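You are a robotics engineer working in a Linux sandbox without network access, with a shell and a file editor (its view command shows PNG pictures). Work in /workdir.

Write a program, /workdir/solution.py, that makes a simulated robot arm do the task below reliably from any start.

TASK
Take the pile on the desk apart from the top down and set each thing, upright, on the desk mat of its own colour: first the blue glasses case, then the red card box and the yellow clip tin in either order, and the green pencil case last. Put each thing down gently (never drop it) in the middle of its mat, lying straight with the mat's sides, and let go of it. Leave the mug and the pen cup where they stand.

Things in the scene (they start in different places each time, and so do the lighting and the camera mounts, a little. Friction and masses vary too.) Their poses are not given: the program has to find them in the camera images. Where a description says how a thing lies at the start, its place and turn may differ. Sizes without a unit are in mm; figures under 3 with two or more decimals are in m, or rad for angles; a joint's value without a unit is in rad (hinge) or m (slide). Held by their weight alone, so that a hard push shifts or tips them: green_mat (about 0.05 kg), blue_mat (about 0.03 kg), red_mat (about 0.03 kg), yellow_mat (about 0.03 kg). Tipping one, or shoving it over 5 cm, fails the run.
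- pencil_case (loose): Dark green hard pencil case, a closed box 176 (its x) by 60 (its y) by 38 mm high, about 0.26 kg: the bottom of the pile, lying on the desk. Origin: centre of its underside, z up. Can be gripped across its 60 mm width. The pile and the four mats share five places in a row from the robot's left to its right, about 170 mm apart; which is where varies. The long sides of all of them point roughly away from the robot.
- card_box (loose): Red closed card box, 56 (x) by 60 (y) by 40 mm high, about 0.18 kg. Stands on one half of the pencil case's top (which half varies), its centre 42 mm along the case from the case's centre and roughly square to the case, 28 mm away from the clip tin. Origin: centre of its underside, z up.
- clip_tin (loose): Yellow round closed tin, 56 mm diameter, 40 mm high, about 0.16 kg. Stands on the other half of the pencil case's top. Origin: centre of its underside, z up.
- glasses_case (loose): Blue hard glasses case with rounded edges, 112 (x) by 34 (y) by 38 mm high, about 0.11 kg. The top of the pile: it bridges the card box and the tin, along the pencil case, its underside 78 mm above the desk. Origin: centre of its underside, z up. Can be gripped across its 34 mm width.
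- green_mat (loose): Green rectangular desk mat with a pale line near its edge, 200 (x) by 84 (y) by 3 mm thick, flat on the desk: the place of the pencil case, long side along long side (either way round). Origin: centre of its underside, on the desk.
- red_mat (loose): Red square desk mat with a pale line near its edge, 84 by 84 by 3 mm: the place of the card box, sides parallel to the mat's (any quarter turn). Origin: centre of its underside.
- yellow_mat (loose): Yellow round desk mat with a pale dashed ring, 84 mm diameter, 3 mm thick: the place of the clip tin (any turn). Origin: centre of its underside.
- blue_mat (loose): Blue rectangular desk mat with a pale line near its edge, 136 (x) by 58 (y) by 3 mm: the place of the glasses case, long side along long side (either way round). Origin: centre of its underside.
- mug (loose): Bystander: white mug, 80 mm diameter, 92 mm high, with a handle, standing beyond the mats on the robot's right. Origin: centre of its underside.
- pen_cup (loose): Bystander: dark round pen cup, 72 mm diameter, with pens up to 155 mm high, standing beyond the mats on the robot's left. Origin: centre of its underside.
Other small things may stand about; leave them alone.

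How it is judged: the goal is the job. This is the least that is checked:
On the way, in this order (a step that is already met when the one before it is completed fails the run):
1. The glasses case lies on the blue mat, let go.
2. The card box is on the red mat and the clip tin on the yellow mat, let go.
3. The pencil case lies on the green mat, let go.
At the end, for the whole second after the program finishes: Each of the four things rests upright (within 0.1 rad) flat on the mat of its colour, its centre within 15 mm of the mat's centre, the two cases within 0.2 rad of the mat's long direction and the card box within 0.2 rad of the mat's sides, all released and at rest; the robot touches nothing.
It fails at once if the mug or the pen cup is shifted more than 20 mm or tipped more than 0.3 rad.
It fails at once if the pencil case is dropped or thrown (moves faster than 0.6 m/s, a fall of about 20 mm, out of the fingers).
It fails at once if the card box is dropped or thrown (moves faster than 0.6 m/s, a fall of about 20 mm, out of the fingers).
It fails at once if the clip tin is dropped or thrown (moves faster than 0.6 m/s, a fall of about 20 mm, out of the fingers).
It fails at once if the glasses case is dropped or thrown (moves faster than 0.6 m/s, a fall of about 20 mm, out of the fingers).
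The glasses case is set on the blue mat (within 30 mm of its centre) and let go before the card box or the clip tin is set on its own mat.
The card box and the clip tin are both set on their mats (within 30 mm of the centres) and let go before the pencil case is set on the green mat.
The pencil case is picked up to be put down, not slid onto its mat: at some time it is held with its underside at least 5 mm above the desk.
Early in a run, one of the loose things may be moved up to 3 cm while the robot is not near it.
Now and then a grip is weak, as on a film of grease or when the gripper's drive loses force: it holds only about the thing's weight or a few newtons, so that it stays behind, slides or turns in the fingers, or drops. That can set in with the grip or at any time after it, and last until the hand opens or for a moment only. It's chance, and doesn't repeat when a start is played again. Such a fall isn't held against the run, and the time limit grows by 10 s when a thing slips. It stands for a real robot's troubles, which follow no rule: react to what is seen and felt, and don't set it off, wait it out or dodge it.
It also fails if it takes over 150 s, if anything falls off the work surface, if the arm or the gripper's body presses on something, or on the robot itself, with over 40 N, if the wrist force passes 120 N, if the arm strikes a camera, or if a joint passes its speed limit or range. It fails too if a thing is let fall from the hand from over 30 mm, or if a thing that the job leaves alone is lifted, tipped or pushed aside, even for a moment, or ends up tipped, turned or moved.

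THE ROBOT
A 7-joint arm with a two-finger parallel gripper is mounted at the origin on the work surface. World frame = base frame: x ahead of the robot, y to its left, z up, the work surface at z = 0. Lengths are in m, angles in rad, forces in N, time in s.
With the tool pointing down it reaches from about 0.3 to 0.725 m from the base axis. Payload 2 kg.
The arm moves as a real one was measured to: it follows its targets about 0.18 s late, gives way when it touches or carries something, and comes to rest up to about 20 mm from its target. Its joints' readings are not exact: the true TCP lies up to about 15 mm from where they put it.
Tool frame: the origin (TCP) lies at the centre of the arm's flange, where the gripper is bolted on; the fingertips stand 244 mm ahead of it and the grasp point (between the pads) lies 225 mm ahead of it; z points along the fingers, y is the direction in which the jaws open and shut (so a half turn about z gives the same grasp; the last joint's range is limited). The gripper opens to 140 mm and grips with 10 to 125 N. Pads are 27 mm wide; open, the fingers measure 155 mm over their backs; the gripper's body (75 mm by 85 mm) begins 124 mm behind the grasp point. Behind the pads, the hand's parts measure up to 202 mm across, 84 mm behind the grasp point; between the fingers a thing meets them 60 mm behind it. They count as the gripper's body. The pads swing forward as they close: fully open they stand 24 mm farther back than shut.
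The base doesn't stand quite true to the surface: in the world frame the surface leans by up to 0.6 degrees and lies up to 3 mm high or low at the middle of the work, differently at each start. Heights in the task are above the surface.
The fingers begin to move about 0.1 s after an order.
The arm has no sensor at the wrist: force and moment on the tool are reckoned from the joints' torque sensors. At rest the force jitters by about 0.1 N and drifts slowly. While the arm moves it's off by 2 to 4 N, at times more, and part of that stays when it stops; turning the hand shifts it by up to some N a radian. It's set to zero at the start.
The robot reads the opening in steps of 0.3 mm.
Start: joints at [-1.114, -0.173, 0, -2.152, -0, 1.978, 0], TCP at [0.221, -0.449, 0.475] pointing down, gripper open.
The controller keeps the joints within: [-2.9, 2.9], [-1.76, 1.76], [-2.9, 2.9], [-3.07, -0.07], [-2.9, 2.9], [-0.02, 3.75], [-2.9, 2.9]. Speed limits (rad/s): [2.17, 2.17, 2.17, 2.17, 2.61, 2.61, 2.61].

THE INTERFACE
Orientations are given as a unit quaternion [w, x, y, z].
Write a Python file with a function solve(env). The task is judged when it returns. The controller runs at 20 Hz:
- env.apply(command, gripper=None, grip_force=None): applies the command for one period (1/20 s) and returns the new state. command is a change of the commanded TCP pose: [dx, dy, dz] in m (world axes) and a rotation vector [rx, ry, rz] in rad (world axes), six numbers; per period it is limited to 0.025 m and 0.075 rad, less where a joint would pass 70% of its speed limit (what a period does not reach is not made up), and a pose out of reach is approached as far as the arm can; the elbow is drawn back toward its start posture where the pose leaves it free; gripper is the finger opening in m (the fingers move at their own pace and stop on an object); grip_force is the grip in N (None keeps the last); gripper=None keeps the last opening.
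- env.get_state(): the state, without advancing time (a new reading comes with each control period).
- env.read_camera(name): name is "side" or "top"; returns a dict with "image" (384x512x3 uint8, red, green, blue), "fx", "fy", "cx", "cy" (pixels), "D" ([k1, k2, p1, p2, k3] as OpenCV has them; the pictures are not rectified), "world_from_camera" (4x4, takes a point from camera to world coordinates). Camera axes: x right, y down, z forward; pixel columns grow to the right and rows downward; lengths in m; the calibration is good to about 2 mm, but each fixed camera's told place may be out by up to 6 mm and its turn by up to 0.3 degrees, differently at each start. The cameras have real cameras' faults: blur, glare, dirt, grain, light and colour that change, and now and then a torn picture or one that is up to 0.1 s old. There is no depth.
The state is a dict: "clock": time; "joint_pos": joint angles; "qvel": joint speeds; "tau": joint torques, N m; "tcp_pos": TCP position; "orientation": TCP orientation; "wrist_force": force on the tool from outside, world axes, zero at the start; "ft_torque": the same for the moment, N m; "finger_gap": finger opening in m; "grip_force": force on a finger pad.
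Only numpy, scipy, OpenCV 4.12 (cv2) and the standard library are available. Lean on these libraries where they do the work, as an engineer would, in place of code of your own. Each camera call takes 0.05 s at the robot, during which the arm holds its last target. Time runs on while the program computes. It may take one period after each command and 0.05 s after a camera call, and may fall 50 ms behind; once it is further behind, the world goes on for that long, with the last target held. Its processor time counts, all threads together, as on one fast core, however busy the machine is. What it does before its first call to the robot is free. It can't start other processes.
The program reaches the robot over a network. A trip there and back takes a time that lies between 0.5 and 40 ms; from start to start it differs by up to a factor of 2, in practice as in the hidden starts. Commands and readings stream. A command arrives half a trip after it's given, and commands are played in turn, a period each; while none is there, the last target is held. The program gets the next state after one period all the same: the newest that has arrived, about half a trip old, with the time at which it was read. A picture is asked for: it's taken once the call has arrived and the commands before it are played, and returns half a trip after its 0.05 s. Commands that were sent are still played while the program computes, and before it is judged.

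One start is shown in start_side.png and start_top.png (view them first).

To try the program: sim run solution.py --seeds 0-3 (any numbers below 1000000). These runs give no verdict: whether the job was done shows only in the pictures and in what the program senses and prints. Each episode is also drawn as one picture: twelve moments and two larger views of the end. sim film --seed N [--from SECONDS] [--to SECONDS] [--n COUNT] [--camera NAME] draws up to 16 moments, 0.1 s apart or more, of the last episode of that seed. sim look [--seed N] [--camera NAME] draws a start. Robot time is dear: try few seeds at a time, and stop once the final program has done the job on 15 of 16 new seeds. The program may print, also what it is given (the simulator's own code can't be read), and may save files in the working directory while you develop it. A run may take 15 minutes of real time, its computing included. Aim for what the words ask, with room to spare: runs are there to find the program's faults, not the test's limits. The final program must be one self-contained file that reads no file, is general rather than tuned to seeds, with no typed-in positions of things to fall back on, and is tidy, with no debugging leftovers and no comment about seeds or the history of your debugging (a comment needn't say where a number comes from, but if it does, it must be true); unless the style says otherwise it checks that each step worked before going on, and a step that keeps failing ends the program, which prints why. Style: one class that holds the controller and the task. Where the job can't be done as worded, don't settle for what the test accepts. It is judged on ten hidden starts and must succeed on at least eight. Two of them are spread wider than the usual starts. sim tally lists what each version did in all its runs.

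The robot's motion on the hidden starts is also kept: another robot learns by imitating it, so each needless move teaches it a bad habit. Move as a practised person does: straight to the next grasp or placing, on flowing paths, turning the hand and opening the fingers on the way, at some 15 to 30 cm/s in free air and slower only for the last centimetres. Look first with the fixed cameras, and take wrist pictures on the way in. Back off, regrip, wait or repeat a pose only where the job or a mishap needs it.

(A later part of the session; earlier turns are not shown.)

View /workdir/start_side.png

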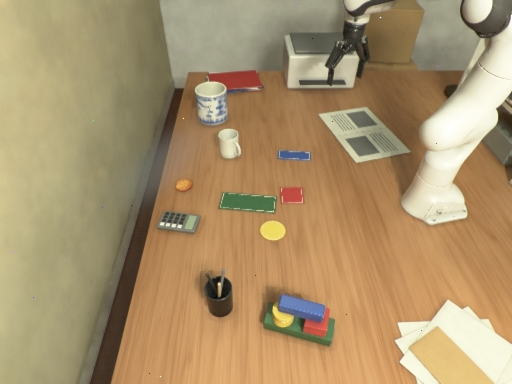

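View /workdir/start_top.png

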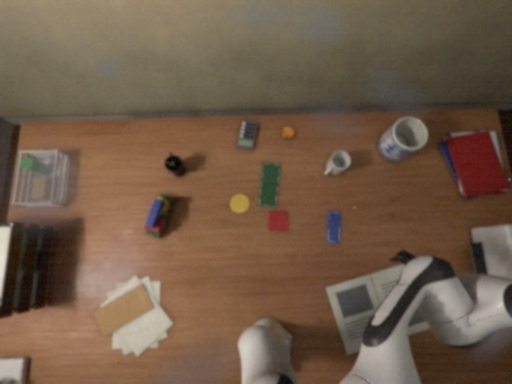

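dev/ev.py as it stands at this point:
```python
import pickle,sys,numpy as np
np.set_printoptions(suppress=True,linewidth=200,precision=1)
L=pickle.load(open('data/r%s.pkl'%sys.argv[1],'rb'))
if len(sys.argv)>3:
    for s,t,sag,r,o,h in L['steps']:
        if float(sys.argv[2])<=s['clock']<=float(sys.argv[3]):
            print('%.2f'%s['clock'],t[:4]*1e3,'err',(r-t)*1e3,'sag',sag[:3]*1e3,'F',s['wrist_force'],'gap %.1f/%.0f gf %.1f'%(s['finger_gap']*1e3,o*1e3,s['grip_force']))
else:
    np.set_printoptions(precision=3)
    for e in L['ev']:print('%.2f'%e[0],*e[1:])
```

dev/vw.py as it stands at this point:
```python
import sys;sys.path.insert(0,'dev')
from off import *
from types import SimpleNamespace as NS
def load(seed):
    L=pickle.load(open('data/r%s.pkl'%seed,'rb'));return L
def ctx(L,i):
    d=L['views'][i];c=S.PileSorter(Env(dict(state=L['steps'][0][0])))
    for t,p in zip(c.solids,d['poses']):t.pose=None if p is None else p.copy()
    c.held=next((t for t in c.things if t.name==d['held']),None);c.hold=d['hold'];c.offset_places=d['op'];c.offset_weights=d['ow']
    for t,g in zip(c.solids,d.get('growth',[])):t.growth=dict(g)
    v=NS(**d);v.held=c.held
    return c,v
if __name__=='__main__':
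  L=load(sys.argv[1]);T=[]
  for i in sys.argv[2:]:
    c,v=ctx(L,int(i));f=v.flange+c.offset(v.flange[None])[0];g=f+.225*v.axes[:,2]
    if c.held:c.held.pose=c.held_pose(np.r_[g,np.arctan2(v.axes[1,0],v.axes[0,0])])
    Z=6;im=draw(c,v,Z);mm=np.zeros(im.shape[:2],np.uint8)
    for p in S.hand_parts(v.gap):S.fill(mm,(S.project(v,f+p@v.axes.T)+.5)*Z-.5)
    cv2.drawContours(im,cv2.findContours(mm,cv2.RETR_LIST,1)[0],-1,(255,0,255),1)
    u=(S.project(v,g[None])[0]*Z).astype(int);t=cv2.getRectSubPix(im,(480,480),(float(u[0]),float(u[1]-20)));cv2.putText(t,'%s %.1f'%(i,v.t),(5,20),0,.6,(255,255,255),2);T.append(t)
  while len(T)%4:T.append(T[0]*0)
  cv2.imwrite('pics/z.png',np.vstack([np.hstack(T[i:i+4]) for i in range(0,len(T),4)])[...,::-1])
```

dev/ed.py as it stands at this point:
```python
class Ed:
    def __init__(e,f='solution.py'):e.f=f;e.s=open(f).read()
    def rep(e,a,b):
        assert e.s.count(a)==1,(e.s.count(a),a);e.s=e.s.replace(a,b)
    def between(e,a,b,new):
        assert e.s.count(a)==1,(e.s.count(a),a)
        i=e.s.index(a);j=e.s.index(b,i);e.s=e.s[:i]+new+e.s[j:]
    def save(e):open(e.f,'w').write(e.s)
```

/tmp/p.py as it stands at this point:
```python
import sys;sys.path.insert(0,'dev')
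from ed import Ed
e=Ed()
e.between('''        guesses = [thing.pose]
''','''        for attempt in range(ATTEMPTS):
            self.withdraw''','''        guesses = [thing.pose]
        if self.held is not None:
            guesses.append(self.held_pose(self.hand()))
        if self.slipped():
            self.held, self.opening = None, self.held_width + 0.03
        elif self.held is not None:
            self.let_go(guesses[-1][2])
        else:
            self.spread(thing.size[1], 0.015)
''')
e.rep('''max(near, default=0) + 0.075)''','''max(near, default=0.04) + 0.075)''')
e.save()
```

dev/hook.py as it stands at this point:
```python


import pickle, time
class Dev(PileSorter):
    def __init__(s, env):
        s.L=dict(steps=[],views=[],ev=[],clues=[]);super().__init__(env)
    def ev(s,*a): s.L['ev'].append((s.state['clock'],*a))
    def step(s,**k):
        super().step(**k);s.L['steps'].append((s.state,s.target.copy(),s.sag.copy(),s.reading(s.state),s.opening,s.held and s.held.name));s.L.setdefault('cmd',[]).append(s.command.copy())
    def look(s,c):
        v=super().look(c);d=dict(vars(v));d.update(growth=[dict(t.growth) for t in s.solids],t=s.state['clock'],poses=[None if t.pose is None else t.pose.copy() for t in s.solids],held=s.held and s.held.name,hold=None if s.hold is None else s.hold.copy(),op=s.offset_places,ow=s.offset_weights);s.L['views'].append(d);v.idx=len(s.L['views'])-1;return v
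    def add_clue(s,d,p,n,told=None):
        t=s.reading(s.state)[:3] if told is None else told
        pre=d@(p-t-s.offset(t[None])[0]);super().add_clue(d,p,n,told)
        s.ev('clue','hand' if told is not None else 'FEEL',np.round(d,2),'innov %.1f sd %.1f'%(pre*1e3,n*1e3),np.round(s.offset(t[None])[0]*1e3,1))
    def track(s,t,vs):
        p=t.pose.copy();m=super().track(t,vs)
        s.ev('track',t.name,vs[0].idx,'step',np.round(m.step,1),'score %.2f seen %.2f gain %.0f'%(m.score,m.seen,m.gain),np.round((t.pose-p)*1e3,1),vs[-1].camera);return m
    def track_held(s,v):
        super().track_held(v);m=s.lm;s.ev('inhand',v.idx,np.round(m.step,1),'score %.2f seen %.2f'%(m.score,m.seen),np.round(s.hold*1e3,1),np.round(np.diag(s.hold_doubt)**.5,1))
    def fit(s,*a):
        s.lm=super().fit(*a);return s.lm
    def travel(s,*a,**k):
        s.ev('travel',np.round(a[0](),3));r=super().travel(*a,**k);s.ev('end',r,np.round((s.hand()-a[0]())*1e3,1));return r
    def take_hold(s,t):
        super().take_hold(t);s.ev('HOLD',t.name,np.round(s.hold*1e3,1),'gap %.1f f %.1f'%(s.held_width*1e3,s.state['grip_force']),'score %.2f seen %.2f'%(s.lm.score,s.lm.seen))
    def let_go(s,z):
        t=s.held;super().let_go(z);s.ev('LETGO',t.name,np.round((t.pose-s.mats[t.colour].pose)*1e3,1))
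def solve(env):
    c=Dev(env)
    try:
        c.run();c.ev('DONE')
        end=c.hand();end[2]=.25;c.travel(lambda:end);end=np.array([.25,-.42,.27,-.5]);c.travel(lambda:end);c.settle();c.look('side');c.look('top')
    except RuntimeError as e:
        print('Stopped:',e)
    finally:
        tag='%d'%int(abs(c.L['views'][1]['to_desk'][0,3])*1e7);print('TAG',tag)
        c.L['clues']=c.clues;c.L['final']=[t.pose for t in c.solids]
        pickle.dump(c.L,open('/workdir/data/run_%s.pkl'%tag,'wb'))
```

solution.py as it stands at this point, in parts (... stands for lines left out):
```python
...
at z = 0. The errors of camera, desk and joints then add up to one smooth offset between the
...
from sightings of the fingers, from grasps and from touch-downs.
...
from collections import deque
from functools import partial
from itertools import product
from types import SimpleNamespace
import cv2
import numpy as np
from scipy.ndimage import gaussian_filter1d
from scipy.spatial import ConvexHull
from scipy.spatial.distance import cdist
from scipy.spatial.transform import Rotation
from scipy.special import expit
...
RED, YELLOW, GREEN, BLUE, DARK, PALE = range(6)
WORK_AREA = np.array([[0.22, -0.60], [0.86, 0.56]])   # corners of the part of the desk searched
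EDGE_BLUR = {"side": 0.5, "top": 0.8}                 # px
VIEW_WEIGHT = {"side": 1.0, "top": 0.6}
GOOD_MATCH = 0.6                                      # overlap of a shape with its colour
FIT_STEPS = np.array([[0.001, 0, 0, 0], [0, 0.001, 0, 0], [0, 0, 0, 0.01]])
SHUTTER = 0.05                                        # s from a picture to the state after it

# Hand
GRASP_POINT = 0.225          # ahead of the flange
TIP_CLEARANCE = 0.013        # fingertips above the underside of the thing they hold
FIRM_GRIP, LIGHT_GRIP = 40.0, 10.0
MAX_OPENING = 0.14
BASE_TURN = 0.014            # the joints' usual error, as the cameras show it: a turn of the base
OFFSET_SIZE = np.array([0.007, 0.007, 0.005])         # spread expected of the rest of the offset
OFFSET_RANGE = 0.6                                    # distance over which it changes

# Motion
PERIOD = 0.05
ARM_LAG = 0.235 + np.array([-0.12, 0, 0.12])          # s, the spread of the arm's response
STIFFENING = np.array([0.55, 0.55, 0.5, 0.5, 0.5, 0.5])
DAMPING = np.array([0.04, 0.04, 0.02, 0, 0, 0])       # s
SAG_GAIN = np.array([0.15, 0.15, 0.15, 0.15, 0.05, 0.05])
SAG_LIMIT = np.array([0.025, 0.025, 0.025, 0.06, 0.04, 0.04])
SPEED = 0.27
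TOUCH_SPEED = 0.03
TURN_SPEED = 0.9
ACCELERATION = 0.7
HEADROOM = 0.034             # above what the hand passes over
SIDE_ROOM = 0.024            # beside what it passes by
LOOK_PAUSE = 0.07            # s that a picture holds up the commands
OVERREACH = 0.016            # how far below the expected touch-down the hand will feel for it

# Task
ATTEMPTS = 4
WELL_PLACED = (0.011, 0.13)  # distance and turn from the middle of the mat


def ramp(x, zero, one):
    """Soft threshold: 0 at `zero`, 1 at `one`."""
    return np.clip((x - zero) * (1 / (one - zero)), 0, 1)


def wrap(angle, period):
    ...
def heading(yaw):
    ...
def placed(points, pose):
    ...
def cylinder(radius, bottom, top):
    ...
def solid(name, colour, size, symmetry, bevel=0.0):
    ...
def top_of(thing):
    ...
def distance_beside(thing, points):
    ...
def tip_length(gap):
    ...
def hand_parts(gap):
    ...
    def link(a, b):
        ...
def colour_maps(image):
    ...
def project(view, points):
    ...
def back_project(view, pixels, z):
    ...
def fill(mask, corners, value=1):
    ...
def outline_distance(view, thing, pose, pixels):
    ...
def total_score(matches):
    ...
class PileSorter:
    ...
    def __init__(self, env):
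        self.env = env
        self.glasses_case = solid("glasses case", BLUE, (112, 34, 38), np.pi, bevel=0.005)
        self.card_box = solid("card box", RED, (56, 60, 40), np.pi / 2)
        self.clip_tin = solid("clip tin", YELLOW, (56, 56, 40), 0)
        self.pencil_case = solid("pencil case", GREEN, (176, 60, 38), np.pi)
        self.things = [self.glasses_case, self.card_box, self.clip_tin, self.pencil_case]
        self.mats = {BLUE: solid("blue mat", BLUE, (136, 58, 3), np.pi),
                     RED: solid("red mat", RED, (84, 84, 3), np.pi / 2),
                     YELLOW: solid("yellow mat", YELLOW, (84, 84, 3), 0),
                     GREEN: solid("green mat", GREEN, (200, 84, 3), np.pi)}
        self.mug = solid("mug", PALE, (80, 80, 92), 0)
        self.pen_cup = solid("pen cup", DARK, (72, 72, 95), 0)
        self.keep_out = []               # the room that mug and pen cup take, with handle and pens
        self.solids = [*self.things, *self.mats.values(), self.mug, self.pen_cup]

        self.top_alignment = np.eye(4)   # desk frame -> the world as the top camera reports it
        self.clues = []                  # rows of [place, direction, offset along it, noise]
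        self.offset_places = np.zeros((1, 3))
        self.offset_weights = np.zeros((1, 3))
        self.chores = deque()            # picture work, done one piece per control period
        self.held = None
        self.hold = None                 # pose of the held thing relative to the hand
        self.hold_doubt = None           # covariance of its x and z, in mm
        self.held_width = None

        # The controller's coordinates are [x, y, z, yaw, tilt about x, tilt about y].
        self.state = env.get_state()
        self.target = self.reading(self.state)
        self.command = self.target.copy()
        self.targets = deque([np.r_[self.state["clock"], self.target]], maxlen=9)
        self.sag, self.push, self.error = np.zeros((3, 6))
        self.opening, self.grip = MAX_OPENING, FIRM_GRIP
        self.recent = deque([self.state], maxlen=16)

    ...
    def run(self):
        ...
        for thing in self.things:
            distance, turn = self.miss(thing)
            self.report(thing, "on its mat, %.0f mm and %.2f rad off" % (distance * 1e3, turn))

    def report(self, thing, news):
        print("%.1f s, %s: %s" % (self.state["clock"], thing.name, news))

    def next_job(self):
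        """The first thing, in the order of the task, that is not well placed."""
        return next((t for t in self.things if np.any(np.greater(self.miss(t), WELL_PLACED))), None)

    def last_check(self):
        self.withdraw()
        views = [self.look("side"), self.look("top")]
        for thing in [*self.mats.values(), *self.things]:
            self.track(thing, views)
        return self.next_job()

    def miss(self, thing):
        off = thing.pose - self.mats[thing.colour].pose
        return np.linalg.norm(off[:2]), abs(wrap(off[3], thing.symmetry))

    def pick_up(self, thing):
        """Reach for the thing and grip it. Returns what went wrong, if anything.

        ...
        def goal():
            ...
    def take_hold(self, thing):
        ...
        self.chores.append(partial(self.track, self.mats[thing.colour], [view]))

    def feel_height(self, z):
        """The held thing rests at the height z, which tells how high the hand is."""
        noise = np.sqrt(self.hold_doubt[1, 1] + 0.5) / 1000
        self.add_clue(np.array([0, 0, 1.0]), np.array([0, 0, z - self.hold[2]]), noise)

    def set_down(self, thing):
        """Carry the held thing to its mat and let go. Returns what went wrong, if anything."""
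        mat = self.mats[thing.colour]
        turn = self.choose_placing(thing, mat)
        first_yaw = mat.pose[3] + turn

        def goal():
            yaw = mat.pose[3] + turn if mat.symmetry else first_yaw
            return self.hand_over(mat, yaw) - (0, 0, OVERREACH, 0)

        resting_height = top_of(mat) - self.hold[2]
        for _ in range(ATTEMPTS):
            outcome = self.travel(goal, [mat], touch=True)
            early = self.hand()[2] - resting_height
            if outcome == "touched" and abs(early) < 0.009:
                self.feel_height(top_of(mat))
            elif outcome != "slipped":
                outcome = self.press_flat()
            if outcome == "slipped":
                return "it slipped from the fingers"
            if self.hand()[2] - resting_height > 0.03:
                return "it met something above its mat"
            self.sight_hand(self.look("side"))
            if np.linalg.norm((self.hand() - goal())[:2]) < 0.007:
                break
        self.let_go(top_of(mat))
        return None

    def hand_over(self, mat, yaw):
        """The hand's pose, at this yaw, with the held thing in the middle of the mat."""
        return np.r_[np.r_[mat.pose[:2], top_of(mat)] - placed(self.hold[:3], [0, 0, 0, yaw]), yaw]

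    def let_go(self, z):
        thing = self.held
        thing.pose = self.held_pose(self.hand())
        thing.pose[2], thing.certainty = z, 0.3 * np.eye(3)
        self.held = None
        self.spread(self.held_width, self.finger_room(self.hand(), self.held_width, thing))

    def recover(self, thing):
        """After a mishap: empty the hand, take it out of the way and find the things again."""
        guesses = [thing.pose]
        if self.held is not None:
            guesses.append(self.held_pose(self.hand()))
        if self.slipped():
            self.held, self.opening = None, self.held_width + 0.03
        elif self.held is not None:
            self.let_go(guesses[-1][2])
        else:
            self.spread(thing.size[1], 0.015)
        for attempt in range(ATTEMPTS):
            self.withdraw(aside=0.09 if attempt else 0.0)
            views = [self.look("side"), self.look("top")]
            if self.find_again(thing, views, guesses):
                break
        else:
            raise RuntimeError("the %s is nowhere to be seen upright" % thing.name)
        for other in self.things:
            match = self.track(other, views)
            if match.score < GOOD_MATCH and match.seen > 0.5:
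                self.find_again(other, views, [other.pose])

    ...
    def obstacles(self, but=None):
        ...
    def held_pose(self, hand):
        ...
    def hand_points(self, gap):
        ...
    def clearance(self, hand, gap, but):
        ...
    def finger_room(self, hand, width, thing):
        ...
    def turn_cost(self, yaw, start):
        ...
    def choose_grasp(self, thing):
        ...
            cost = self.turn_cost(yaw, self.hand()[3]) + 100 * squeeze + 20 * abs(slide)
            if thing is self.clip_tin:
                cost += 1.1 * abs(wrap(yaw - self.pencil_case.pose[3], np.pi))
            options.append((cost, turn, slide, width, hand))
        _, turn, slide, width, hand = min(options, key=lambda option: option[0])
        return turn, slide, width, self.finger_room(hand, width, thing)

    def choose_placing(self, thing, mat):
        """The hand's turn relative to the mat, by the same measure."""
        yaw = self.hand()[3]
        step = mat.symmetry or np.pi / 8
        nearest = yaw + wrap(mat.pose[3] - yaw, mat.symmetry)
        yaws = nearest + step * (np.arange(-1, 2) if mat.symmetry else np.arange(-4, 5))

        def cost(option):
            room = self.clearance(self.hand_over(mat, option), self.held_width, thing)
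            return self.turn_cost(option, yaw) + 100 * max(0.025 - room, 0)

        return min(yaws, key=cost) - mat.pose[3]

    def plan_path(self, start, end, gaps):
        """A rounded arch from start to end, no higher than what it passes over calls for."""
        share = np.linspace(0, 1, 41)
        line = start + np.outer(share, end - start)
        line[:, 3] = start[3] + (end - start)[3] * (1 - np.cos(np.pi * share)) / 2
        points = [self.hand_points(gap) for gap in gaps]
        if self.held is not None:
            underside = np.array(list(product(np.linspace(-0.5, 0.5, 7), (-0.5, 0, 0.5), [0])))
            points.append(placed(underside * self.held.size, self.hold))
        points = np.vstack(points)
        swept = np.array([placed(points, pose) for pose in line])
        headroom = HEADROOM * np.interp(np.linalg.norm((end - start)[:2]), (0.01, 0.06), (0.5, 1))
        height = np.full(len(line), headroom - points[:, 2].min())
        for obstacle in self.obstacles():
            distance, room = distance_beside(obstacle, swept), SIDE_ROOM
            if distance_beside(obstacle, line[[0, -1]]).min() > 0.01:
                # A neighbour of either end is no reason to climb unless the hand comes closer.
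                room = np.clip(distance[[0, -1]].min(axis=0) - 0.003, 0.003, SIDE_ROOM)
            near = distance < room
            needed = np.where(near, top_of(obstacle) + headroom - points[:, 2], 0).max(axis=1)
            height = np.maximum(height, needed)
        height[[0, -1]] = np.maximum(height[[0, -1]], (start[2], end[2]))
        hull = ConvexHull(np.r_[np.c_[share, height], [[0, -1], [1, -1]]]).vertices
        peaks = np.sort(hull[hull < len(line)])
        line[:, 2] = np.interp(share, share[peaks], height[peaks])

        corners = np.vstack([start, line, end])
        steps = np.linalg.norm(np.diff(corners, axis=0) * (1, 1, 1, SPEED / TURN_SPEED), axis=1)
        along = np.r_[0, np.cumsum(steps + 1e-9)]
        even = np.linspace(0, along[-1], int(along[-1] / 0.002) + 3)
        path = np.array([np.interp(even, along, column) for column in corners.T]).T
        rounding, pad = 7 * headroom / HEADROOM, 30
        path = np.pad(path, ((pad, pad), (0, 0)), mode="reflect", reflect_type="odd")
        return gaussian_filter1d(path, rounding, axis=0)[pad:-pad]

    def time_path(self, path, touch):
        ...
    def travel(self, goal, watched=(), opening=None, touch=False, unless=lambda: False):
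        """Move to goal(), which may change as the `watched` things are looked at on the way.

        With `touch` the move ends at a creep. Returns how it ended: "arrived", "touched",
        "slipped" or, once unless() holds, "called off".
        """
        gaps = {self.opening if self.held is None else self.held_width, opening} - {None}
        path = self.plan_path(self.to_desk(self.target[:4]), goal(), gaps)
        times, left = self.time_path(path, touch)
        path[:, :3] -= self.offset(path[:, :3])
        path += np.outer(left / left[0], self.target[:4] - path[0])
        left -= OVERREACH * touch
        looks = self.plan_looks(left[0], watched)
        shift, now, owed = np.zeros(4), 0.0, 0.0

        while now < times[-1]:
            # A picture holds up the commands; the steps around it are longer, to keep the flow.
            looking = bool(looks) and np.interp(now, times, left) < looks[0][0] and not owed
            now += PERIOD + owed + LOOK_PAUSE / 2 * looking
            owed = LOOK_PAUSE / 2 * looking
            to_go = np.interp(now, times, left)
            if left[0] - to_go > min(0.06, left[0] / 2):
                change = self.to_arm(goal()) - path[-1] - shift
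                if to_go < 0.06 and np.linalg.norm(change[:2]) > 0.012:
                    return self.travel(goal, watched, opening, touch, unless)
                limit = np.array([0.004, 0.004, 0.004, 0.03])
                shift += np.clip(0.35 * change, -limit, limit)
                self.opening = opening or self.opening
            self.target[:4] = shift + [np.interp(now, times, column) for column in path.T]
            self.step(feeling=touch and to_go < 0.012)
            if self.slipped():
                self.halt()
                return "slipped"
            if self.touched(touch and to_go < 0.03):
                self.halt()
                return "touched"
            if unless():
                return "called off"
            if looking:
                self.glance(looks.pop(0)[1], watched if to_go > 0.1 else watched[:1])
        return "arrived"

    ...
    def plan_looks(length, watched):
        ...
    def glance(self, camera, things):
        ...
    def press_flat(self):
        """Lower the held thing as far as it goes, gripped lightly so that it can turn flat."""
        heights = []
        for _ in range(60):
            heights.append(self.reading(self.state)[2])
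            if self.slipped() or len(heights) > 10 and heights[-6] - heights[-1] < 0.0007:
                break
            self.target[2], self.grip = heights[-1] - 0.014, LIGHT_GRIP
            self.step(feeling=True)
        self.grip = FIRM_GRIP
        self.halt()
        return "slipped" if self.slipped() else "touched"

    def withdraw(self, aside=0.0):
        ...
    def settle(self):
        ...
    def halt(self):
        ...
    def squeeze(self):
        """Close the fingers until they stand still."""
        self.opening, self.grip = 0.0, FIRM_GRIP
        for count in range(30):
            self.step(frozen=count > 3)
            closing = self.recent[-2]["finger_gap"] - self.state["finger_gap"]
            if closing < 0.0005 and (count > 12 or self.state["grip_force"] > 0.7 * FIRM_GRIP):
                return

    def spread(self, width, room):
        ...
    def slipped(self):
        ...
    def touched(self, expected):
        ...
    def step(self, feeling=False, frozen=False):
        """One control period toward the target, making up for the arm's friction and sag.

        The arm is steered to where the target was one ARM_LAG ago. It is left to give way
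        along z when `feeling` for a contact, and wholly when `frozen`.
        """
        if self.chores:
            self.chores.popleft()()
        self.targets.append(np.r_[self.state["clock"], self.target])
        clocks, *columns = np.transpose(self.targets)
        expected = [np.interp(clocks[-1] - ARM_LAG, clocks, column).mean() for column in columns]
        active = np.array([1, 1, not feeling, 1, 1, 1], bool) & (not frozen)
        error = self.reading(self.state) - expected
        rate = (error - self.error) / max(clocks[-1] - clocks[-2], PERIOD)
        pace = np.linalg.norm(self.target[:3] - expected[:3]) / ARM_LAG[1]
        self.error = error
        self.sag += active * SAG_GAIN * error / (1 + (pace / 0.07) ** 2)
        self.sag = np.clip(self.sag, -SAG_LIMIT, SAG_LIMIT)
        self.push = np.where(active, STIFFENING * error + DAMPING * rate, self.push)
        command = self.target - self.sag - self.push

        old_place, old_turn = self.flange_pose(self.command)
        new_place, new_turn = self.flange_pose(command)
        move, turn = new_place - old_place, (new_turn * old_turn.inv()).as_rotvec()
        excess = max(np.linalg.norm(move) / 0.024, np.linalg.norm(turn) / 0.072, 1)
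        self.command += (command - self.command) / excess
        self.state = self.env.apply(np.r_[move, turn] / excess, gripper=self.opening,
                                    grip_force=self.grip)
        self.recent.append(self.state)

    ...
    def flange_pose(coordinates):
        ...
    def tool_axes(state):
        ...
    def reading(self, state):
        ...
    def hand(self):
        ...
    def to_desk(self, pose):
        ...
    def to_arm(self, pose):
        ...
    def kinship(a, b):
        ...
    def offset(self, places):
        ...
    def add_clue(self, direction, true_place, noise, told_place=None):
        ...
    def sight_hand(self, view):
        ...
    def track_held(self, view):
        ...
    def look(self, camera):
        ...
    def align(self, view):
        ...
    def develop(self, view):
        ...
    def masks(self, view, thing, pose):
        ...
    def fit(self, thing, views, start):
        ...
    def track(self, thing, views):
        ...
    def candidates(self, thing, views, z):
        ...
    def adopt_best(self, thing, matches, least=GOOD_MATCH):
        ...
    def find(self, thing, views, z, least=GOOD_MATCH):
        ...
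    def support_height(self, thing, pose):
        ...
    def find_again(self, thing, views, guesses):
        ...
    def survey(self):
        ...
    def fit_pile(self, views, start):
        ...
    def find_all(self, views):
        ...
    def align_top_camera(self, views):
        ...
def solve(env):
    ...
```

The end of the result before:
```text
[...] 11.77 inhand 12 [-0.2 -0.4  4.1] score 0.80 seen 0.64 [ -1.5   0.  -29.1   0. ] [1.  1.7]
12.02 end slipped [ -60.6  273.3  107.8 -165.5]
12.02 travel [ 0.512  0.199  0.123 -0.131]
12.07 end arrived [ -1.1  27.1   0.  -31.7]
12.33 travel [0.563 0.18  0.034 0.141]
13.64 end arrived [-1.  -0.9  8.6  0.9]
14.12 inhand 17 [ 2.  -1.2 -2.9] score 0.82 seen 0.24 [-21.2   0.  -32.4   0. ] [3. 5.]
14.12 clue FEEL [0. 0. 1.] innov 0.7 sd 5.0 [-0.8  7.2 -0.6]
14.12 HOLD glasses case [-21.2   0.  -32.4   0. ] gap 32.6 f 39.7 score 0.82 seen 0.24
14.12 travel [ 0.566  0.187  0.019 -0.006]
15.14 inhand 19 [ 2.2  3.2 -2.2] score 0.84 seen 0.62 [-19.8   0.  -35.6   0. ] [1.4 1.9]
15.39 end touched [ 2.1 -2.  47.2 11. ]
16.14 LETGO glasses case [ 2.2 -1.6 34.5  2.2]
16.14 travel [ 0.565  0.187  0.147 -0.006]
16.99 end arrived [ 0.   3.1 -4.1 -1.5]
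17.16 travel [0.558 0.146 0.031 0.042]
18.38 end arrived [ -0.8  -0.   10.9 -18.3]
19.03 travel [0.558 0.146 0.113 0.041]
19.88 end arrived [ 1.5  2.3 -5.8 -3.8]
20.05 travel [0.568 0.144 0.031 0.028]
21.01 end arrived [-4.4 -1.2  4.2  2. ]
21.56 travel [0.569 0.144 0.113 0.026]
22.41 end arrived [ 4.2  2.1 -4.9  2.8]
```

```bash
cd /workdir && python3 - <<'EOF'
import pickle,glob,numpy as np
for f in ['old/r3','r1','r5','r6']:
    L=pickle.load(open('data/%s.pkl'%f,'rb'));o={}
    for s,t,sag,r,op,h in L['steps']:
        if h:o.setdefault(h,[]).append((s['grip_force'],s['clock']))
    for k,v in o.items():
        if np.min(v,0)[0]<35:print(f,k,np.round(np.array(v)[:,0]).astype(int).tolist())
EOF
python3 dev/ev.py 4 | grep -v "clue hand" | awk '$1>12 && $1<14'; python3 dev/ev.py 4 15.2 16.2; python3 dev/vw.py 4 12 13 14 15 17 19 20 21
```

View /workdir/pics/z.png

```text
old/r3 glasses case [40, 40, 40, 40, 40, 40, 40, 40, 40, 40, 40, 40, 40, 40, 40, 40, 40, 40, 40, 40, 40, 40, 40, 40, 40, 40, 40, 40, 40, 40, 40, 40, 40, 40, 40, 40, 40, 40, 40, 40, 40, 40, 40, 40, 40, 40, 40, 40, 40, 40, 40, 40, 40, 40, 40, 40, 40, 40, 40, 40, 40, 40, 40, 40, 40, 40, 40, 40, 40, 40, 40, 40, 40, 40, 40, 40, 40, 40, 40, 40, 40, 40, 40, 40, 40, 40, 40, 40, 40, 40, 40, 40, 40, 41, 40, 40, 41, 41, 41, 41, 41, 41, 41, 41, 41, 41, 41, 41, 41, 41, 41, 41, 41, 41, 41, 41, 41, 41, 40, 40, 40, 40, 40, 40, 40, 40, 40, 40, 40, 40, 40, 40, 40, 40, 40, 40, 14, 42, 43, 42, 42]
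r1 glasses case [40, 40, 40, 40, 40, 40, 40, 40, 40, 40, 40, 19, 11, 47, 47, 47, 47, 47, 47, 47, 47, 47, 47, 47, 47, 47, 47, 47, 47, 47, 47, 47, 47, 47, 47, 47, 47, 47, 47, 47, 47, 47, 47, 48, 48, 47]
r1 card box [40, 40, 40, 31, 28, 28, 46, 46, 46, 46, 46, 46, 46, 46, 46, 46, 46, 46, 46, 46, 46, 46, 46, 46, 46, 46, 46, 46, 46, 46, 46, 46, 46, 46, 46, 46, 46, 46, 46, 46, 46, 46, 46, 46, 46, 46, 46, 46, 46, 46, 46, 46, 46, 48, 46]
r5 clip tin [41, 41, 41, 41, 41, 41, 41, 41, 41, 41, 41, 41, 41, 41, 41, 41, 41, 41, 41, 41, 41, 41, 41, 41, 41, 41, 41, 41, 41, 41, 41, 41, 41, 41, 41, 41, 41, 41, 41, 41, 41, 41, 39, 25, 23, 23, 23, 23, 23, 23, 23, 23, 23, 23, 23, 23, 23, 22, 22, 23, 23]
r6 glasses case [44, 44, 34, 28, 28, 27, 27, 27, 27, 27, 27, 27, 27, 27, 27, 27, 27, 27, 27, 27, 27, 27, 27, 27, 27, 27, 27, 27, 27, 27, 27, 27, 27, 27, 27, 27, 27, 27, 27, 27, 27, 27]
12.02 end slipped [ -60.6  273.3  107.8 -165.5]
12.02 travel [ 0.512  0.199  0.123 -0.131]
12.07 end arrived [ -1.1  27.1   0.  -31.7]
12.33 track glasses case 13 step [-0.7 -9.1 15. ] score 0.87 seen 0.29 gain 28 [ -0.7  -9.1   0.  150.1] top
12.33 track card box 13 step [0.  0.  0.2] score 0.92 seen 0.71 gain 0 [0.  0.  0.  1.2] top
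12.33 track clip tin 13 step [0.6 3.6 9. ] score 0.70 seen 0.84 gain 20 [ 0.6  2.6  0.  53.5] top
12.33 track pencil case 13 step [-5.3 -0.4 -7.2] score 0.75 seen 0.65 gain 95 [ -5.3  -0.4   0.  -71.8] top
12.33 travel [0.563 0.18  0.034 0.141]
12.91 track glasses case 15 step [0. 0. 0.] score 0.00 seen 0.00 gain 0 [0. 0. 0. 0.] top
13.24 track glasses case 16 step [ 1.7  1.3 -0.6] score 0.83 seen 0.28 gain 2 [ 0.6  0.3  0.  -3.1] side
13.64 end arrived [-1.  -0.9  8.6  0.9]
15.24 [566.3 180.5  54.   -5. ] err [-3.7 -2.9 23.1 10.2 -1.2  8.1] sag [ 0.4 -2.7 -4.6] F [ 3.2 -1.2 -2.1] gap 32.6/0 gf 39.7
15.29 [566.  180.6  51.5  -5.5] err [-2.1 -2.5 20.5 10.1 -1.1  6.5] sag [ 0.1 -2.9 -4.2] F [ 3.4 -0.5 12.6] gap 32.6/0 gf 39.0
15.34 [565.7 180.6  49.4  -5.9] err [ 0.3 -1.9 20.8 10.4  0.4  1.1] sag [-0.1 -3.1 -4.2] F [ 2.8 -2.1 14. ] gap 32.6/0 gf 39.1
15.39 [565.7 180.6  70.2  -5.9] err [ 1.5 -1.6 -0.1 10.4  1.3 -2.3] sag [-0.1 -3.1 -4.2] F [ 0.8 -2.4 14.1] gap 32.6/0 gf 39.1
15.44 [565.7 180.6  56.1  -5.9] err [ 1.8 -1.5 14.1 10.4  1.7 -3.4] sag [ 0.  -3.3 -4.2] F [ 1.  -1.6 14.4] gap 32.6/0 gf 39.0
15.49 [565.7 180.6  56.2  -5.9] err [ 2.  -1.4 14.3 10.3  1.8 -3.9] sag [ 0.2 -3.5 -4.2] F [ 0.5 -2.2  9.2] gap 32.6/0 gf 38.7
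15.54 [565.7 180.6  56.5  -5.9] err [ 2.  -1.2 14.2  9.6  2.1 -4.2] sag [ 0.4 -3.7 -4.2] F [ 2.9 -1.6  6.1] gap 32.6/0 gf 38.2
15.59 [565.7 180.6  56.7  -5.9] err [ 1.5 -1.1 13.6  8.3  1.9 -3.4] sag [ 0.7 -3.9 -4.2] F [ 1.8 -2.1 10.5] gap 32.6/0 gf 38.7
15.64 [565.7 180.6  56.3  -5.9] err [ 1.5 -1.1 14.   7.1  1.9 -3.4] sag [ 0.9 -4.1 -4.2] F [ 2.6 -2.3 10.9] gap 32.6/0 gf 38.7
15.69 [565.7 180.6  56.3  -5.9] err [ 1.5 -1.1 14.   5.8  1.9 -3.4] sag [ 1.1 -4.2 -4.2] F [ 2.3 -2.  11.1] gap 32.6/0 gf 38.7
15.74 [565.7 180.6  56.3  -5.9] err [ 1.5 -1.1 14.   4.6  1.9 -3.4] sag [ 1.3 -4.4 -4.2] F [ 2.6 -2.  11. ] gap 32.6/0 gf 38.7
15.79 [565.7 180.6  56.3  -5.9] err [ 1.5 -1.1 14.   3.5  1.9 -3.4] sag [ 1.6 -4.5 -4.2] F [ 2.2 -2.2 11.7] gap 32.6/0 gf 38.7
15.84 [565.7 180.6  56.3  -5.9] err [ 1.5 -1.1 14.   2.6  1.9 -3.4] sag [ 1.8 -4.7 -4.2] F [ 1.9 -2.3 11.7] gap 32.6/0 gf 38.8
15.89 [565.7 180.6  56.3  -5.9] err [ 1.5 -1.1 14.   2.   1.9 -3.4] sag [ 2.  -4.9 -4.2] F [ 2.2 -2.5 11.7] gap 32.6/0 gf 38.8
15.94 [565.7 180.6  70.3  -5.9] err [ 1.5 -1.1  0.   1.5  1.9 -3.4] sag [ 2.  -4.9 -4.2] F [ 2.2 -2.4 11.7] gap 32.6/0 gf 38.8
15.99 [565.7 180.6  70.3  -5.9] err [ 1.5 -1.1  0.   1.2  1.9 -3.4] sag [ 2.  -4.9 -4.2] F [ 2.1 -2.3 11.2] gap 32.6/75 gf 38.8
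16.04 [565.7 180.6  70.3  -5.9] err [ 1.6 -1.   0.3  0.9  2.1 -3.8] sag [ 2.  -4.9 -4.2] F [ 2.  -2.3  7.8] gap 32.6/75 gf 38.7
16.09 [565.7 180.6  70.3  -5.9] err [ 1.7 -0.6  0.7  0.2  2.5 -4.4] sag [ 2.  -4.9 -4.2] F [ 3.6 -0.8  0.8] gap 34.9/75 gf 0.0
16.14 [565.7 180.6  70.3  -5.9] err [ 1.2  0.2  0.5 -0.7  2.8 -3.9] sag [ 2.  -4.9 -4.2] F [ 1.6 -1.1  0.7] gap 46.6/75 gf 0.0
16.19 [565.7 180.6  71.7  -5.9] err [ 0.6  1.1 -1.  -1.2  3.1 -3.3] sag [ 2.2 -4.9 -3.5] F [ 1.7 -0.2 -0.4] gap 59.1/75 gf 0.0
```

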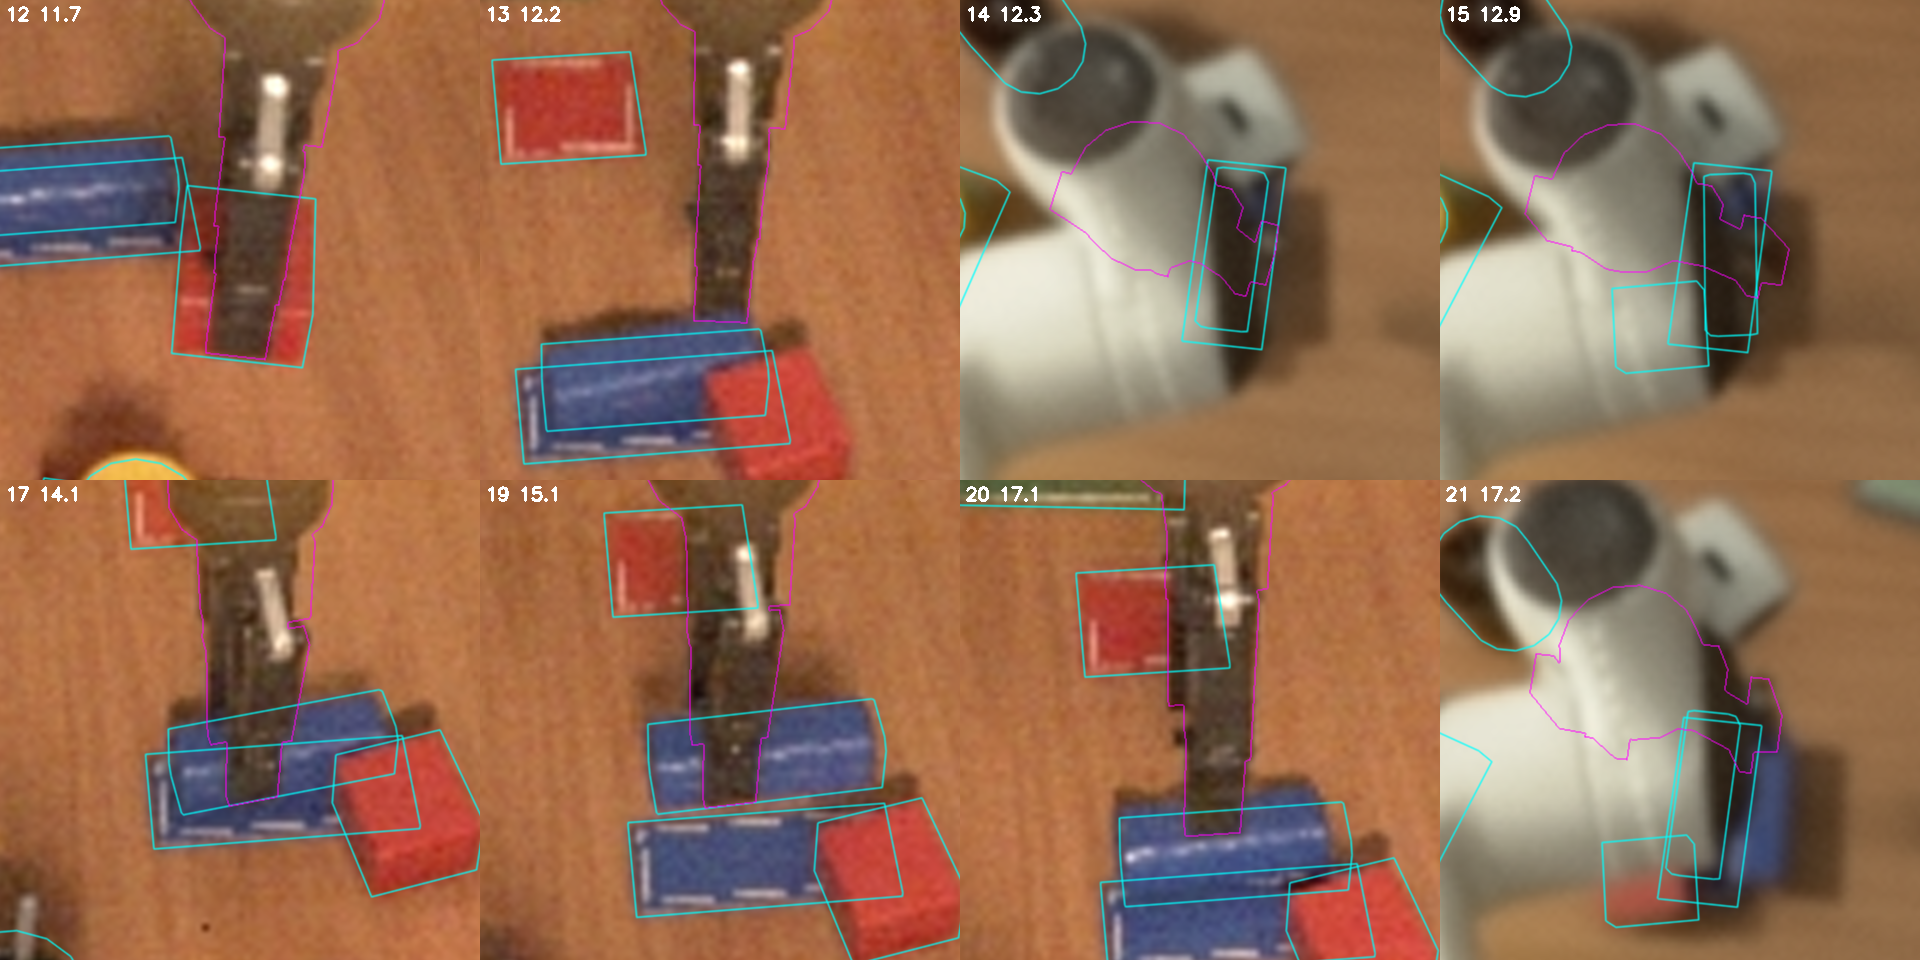

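```bash
cd /workdir && cat > /tmp/p.py <<'EOF'
import sys;sys.path.insert(0,'dev')
from ed import Ed
e=Ed()
e.rep('FIRM_GRIP, LIGHT_GRIP = 40.0, 10.0','GRIP_FORCE = 40.0')
e.rep('self.opening, self.grip = MAX_OPENING, FIRM_GRIP','self.opening = MAX_OPENING')
e.rep('self.opening, self.grip = 0.0, FIRM_GRIP','self.opening = 0.0')
e.rep('''            self.target[2], self.grip = heights[-1] - 0.014, LIGHT_GRIP''','''            self.target[2] = heights[-1] - 0.014''')
e.rep('''        self.grip = FIRM_GRIP
''','')
e.rep('grip_force=self.grip','grip_force=GRIP_FORCE')
e.s=e.s.replace('FIRM_GRIP','GRIP_FORCE')
e.rep('''"""Lower the held thing as far as it goes, gripped lightly so that it can turn flat."""''','''"""Press the held thing lightly down as far as it goes, in case it hangs askew."""''')
e.rep('SPEED = 0.27','SPEED = 0.25')
e.between('''    def next_job(self):''','''    def last_check(''','''    def next_job(self):
        """The first thing, in the order of the task, that is not well placed.

        Anything that has fallen onto that thing's mat has to go before it.
        """
        jobs = [t for t in self.things if np.any(np.greater(self.miss(t), WELL_PLACED))]
        for thing in jobs[1:]:
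            underside = placed(UNDERSIDE * thing.size, thing.pose)
            if thing.tries and distance_beside(self.mats[jobs[0].colour], underside).min() < 0:
                return thing
        return jobs[0] if jobs else None

''')
e.rep('''            underside = np.array(list(product(np.linspace(-0.5, 0.5, 7), (-0.5, 0, 0.5), [0])))
            points.append(placed(underside * self.held.size, self.hold))''','''            points.append(placed(UNDERSIDE * self.held.size, self.hold))''')
e.rep('''ATTEMPTS = 4
''','''ATTEMPTS = 4
UNDERSIDE = np.array(list(product(np.linspace(-0.5, 0.5, 7), (-0.5, 0, 0.5), [0])))  # of a unit box
''')
e.between('''    def set_down(self, thing):''','''    def hand_over(''','''    def set_down(self, thing):
        """Carry the held thing to its mat and let go. Returns what went wrong, if anything."""
        mat = self.mats[thing.colour]
        trouble = self.lower_onto(mat, watched=[mat])
        if trouble and not self.slipped():
            old_place = solid("old place", None, (0, 0, 0), 0)
            old_place.pose, old_place.symmetry = thing.pose, thing.symmetry
            self.lower_onto(old_place, watched=[])
        if self.slipped():
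            return "it slipped from the fingers"
        self.let_go()
        return trouble

    def lower_onto(self, mat, watched):
        """Bring the held thing to rest in the middle of the mat. Returns what went wrong."""
        turn = self.choose_placing(mat)
        first_yaw = mat.pose[3] + turn
        resting_height = top_of(mat) - self.hold[2]

        def goal():
            yaw = mat.pose[3] + turn if mat.symmetry else first_yaw
            return self.hand_over(mat, yaw) - (0, 0, OVERREACH, 0)

        for _ in range(ATTEMPTS):
            outcome = self.travel(goal, watched, touch=True)
            if outcome == "touched" and abs(self.hand()[2] - resting_height) < 0.009:
                self.feel_height(top_of(mat))
            else:
                self.press_flat()
            if self.slipped() or self.hand()[2] > resting_height + 0.028:
                return "it does not come down on its mat"
            self.sight_hand(self.look("side"))
            if np.linalg.norm((self.hand() - goal())[:2]) < 0.007:
                break
        return None

''')
e.between('''    def let_go(self, z):''','''        self.held = None
        self.spread(self.held_width''','''    def let_go(self):
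        thing = self.held
        thing.pose, thing.certainty = self.held_pose(self.hand()), 0.3 * np.eye(3)
        thing.pose[2] = self.support_height(thing, thing.pose)
''')
e.between('''        if self.slipped():
            self.held, self.opening''','''        for attempt in range(ATTEMPTS):
            self.withdraw''','''            self.held = None
        self.spread(thing.size[1], 0.015)
''')
e.rep('''def choose_placing(self, thing, mat):''','''def choose_placing(self, mat):''')
e.rep('''self.clearance(self.hand_over(mat, option), self.held_width, thing)''','''self.clearance(self.hand_over(mat, option), self.held_width, self.held)''')
e.rep('''        self.halt()
        return "slipped" if self.slipped() else "touched"
''','''        self.halt()
''')
e.rep('''        """After a mishap: empty the hand, take''','''        """After a mishap: open the hand, take''')
e.save()
e=Ed('dev/hook.py');e.rep('def let_go(s,z):','def let_go(s):');e.rep('super().let_go(z)','super().let_go()');e.save()
EOF
python3 /tmp/p.py
cat > dev/hs.py <<'EOF'
import sys;sys.path.insert(0,'dev')
from vw import *
o=cv2.minMaxLoc;last=[None]
def mm(a):r=o(a);last[0]=r;return r
cv2.minMaxLoc=mm
for seed in sys.argv[1:]:
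    L=load(seed);out=[]
    for i in range(len(L['views'])):
        c,v=ctx(L,i)
        if v.camera!='side':continue
        last[0]=None;c.sight_hand(v)
        out.append('%d:--'%i if last[0] is None else '%d:%.0f%s(%.0f,%.0f)'%(i,last[0][1]*100,'' if v.hand_seen else '!',*((np.array(last[0][3])+.5)/10-8.5)))
    print(seed,' '.join(out))
EOF
python3 dev/hs.py 1 3 4 5 6 11 14 20 21
```

```text
1 0:29(-0,0) 2:32(0,-0) 3:34(0,-0) 4:34(-0,-0) 5:28(0,-0) 6:29(-0,1) 7:31(0,0) 8:31(0,-0) 9:32(0,-0) 10:32(-0,-0) 11:31(0,-0) 12:33(-0,0) 13:29(-0,-0) 14:27(-0,-1) 15:27(-1,-0) 16:27(-0,-0) 17:27(1,0) 18:29(0,0) 19:32(0,0) 20:32(0,0) 21:30(-0,-0) 22:30(-0,-0) 23:31(-2,1) 24:32(0,-0) 25:35(0,-1) 26:33(0,-0) 27:28(0,0) 28:28(0,-0) 29:29(-0,-0) 30:29(-0,0) 31:37(0,0) 33:29(0,-1)
3 0:30(0,-1) 2:27(-0,-0) 3:28(0,-0) 4:26(-0,0) 5:24(0,-0) 6:28(0,0) 7:28(0,-0) 8:27(0,-0) 9:29(0,0) 10:27(-0,-1) 11:25(-0,-0) 12:25(-0,0) 13:24(-0,-0) 14:26(0,-0) 15:27(0,-0) 16:28(0,-0) 17:28(-0,-1) 18:29(-0,0) 19:26(-0,0) 20:24(-0,-0) 21:20(-0,-0) 22:19(-0,-0) 23:17(0,1) 24:19(-1,1) 25:18(0,1) 26:20(0,1) 27:22(0,0) 28:22(3,4) 29:24(-0,-0) 30:25(-0,0) 31:28(-0,0) 33:27(0,-0)
4 0:23(-1,1) 2:20(0,-1) 3:19(-0,-0) 4:12(-0,0) 5:5!(-2,-1) 6:7!(-1,-1) 7:14(-0,-0) 8:15(0,0) 9:15(-3,-3) 10:14(-0,0) 11:11(-1,-1) 12:17(-0,0) 13:18(-0,-0) 16:17(-0,0) 17:16(0,-0) 19:16(-0,-1) 20:19(-0,0) 23:17(-0,0) 24:18(0,0) 26:19(0,0) 27:18(0,0)
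5 0:26(-1,1) 2:27(0,-1) 3:27(0,-0) 4:30(0,0) 5:31(0,-0) 6:30(-1,-3) 7:30(0,-0) 8:28(-0,-0) 9:27(-0,-0) 10:30(0,1) 11:32(1,1) 12:32(0,0) 13:26(-0,-0) 14:26(-0,1) 15:24(-0,-1) 16:27(-0,0) 17:30(0,0) 18:30(0,0) 19:27(-0,-0) 20:25(-0,-1) 21:25(-0,-0) 22:23(0,0) 23:24(-0,0) 24:30(0,0) 25:27(0,1) 26:30(0,1) 27:27(0,1) 28:29(0,0) 29:26(-0,-0) 30:22(-0,-1) 31:20(0,-0) 32:24(-0,-0) 34:23(0,-0)
6 0:30(0,0) 2:24(0,-0) 3:27(0,-0) 4:31(-0,-0) 5:28(0,-0) 6:30(-0,-1) 7:29(-0,-0) 8:25(-0,0) 9:29(0,-0) 10:31(-0,0) 11:27(0,-0) 12:27(0,-0) 13:24(-0,1) 14:24(-0,1) 15:24(0,0) 16:27(0,1) 17:27(0,0) 18:31(-0,0) 19:28(-0,-0) 20:25(-0,-0) 21:24(0,-1) 22:28(-0,0) 23:30(0,0) 24:26(0,0) 25:31(-0,0) 26:29(0,-0) 27:26(0,0) 28:22(0,-0) 29:20(-0,-0) 30:16(-0,-0) 31:22(0,-0) 33:28(0,-0)
11 0:23(-2,-0) 2:26(-0,-1) 3:25(-0,-1) 4:19(-1,0) 5:16(-0,-1) 6:22(-0,-0) 8:20(0,0) 9:15(0,0) 10:24(-0,0) 11:25(0,0) 12:25(0,-0) 13:25(0,-0) 14:24(-0,-0) 15:20(-0,0) 16:21(-2,-4) 17:16(0,-0) 18:18(0,-0) 20:21(0,-0) 21:23(0,-0) 22:24(0,-0) 23:23(-0,0) 24:23(0,0) 25:19(-0,-0) 26:12(-0,-0) 27:20(0,-0) 28:23(0,0) 31:23(-0,0) 32:23(0,-0) 35:22(-1,-2) 36:22(0,-0) 38:22(0,-0) 40:21(0,0)
14 0:30(-2,0) 2:32(0,-1) 3:30(0,-1) 4:31(-1,0) 5:29(-0,-0) 6:31(0,0) 7:34(-0,0) 8:33(0,-0) 9:31(0,0) 10:28(0,1) 11:28(-0,0) 12:32(0,0) 14:34(0,0) 15:32(0,-0) 16:32(0,-0) 17:35(-0,0) 18:32(0,-0) 19:30(0,1) 20:24(0,-0) 21:18(0,0) 22:19(-0,-0) 23:20(-1,-0) 24:19(0,1) 25:23(0,1) 26:23(-0,0) 27:22(-0,-0) 28:27(-0,1) 30:27(0,-0) 31:26(0,-0) 32:28(0,0) 33:32(-0,-0) 35:28(0,-0)
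20 0:31(-2,-0) 2:27(0,-0) 3:31(-0,-0) 4:30(-0,-0) 5:31(-0,-0) 6:31(-0,-1) 7:26(-0,0) 8:28(-0,0) 9:26(0,0) 10:33(-0,0) 11:28(0,-0) 12:30(-1,-2) 13:26(0,0) 14:26(-0,0) 15:23(-0,-0) 16:24(1,1) 17:25(0,0) 18:31(0,-0) 19:31(-0,-0) 21:33(-0,0) 22:32(0,-0) 23:33(0,-0) 24:33(-0,0) 25:32(-0,0) 26:28(-0,-0) 27:27(0,-0) 28:29(0,0) 29:28(-0,-0) 30:31(-0,-0) 32:29(0,-1)
21 0:27(1,2) 2:28(0,-1) 4:32(0,0) 5:28(-0,0) 6:29(0,-0) 7:28(0,0) 8:32(0,-0) 9:24(0,-0) 10:27(-0,-0) 11:27(-0,1) 12:26(-0,0) 13:26(-0,-0) 14:21(0,1) 15:20(-1,-0) 16:24(-0,0) 17:26(-0,-0) 18:31(0,0) 19:36(-0,-0) 20:36(0,-0) 21:33(0,-0) 22:31(0,0) 23:36(-0,-1) 24:33(-0,0) 25:25(-0,1) 26:25(-0,0) 27:27(0,0) 28:30(-0,-0) 29:29(0,0) 30:34(-0,0) 32:26(0,-1)
```

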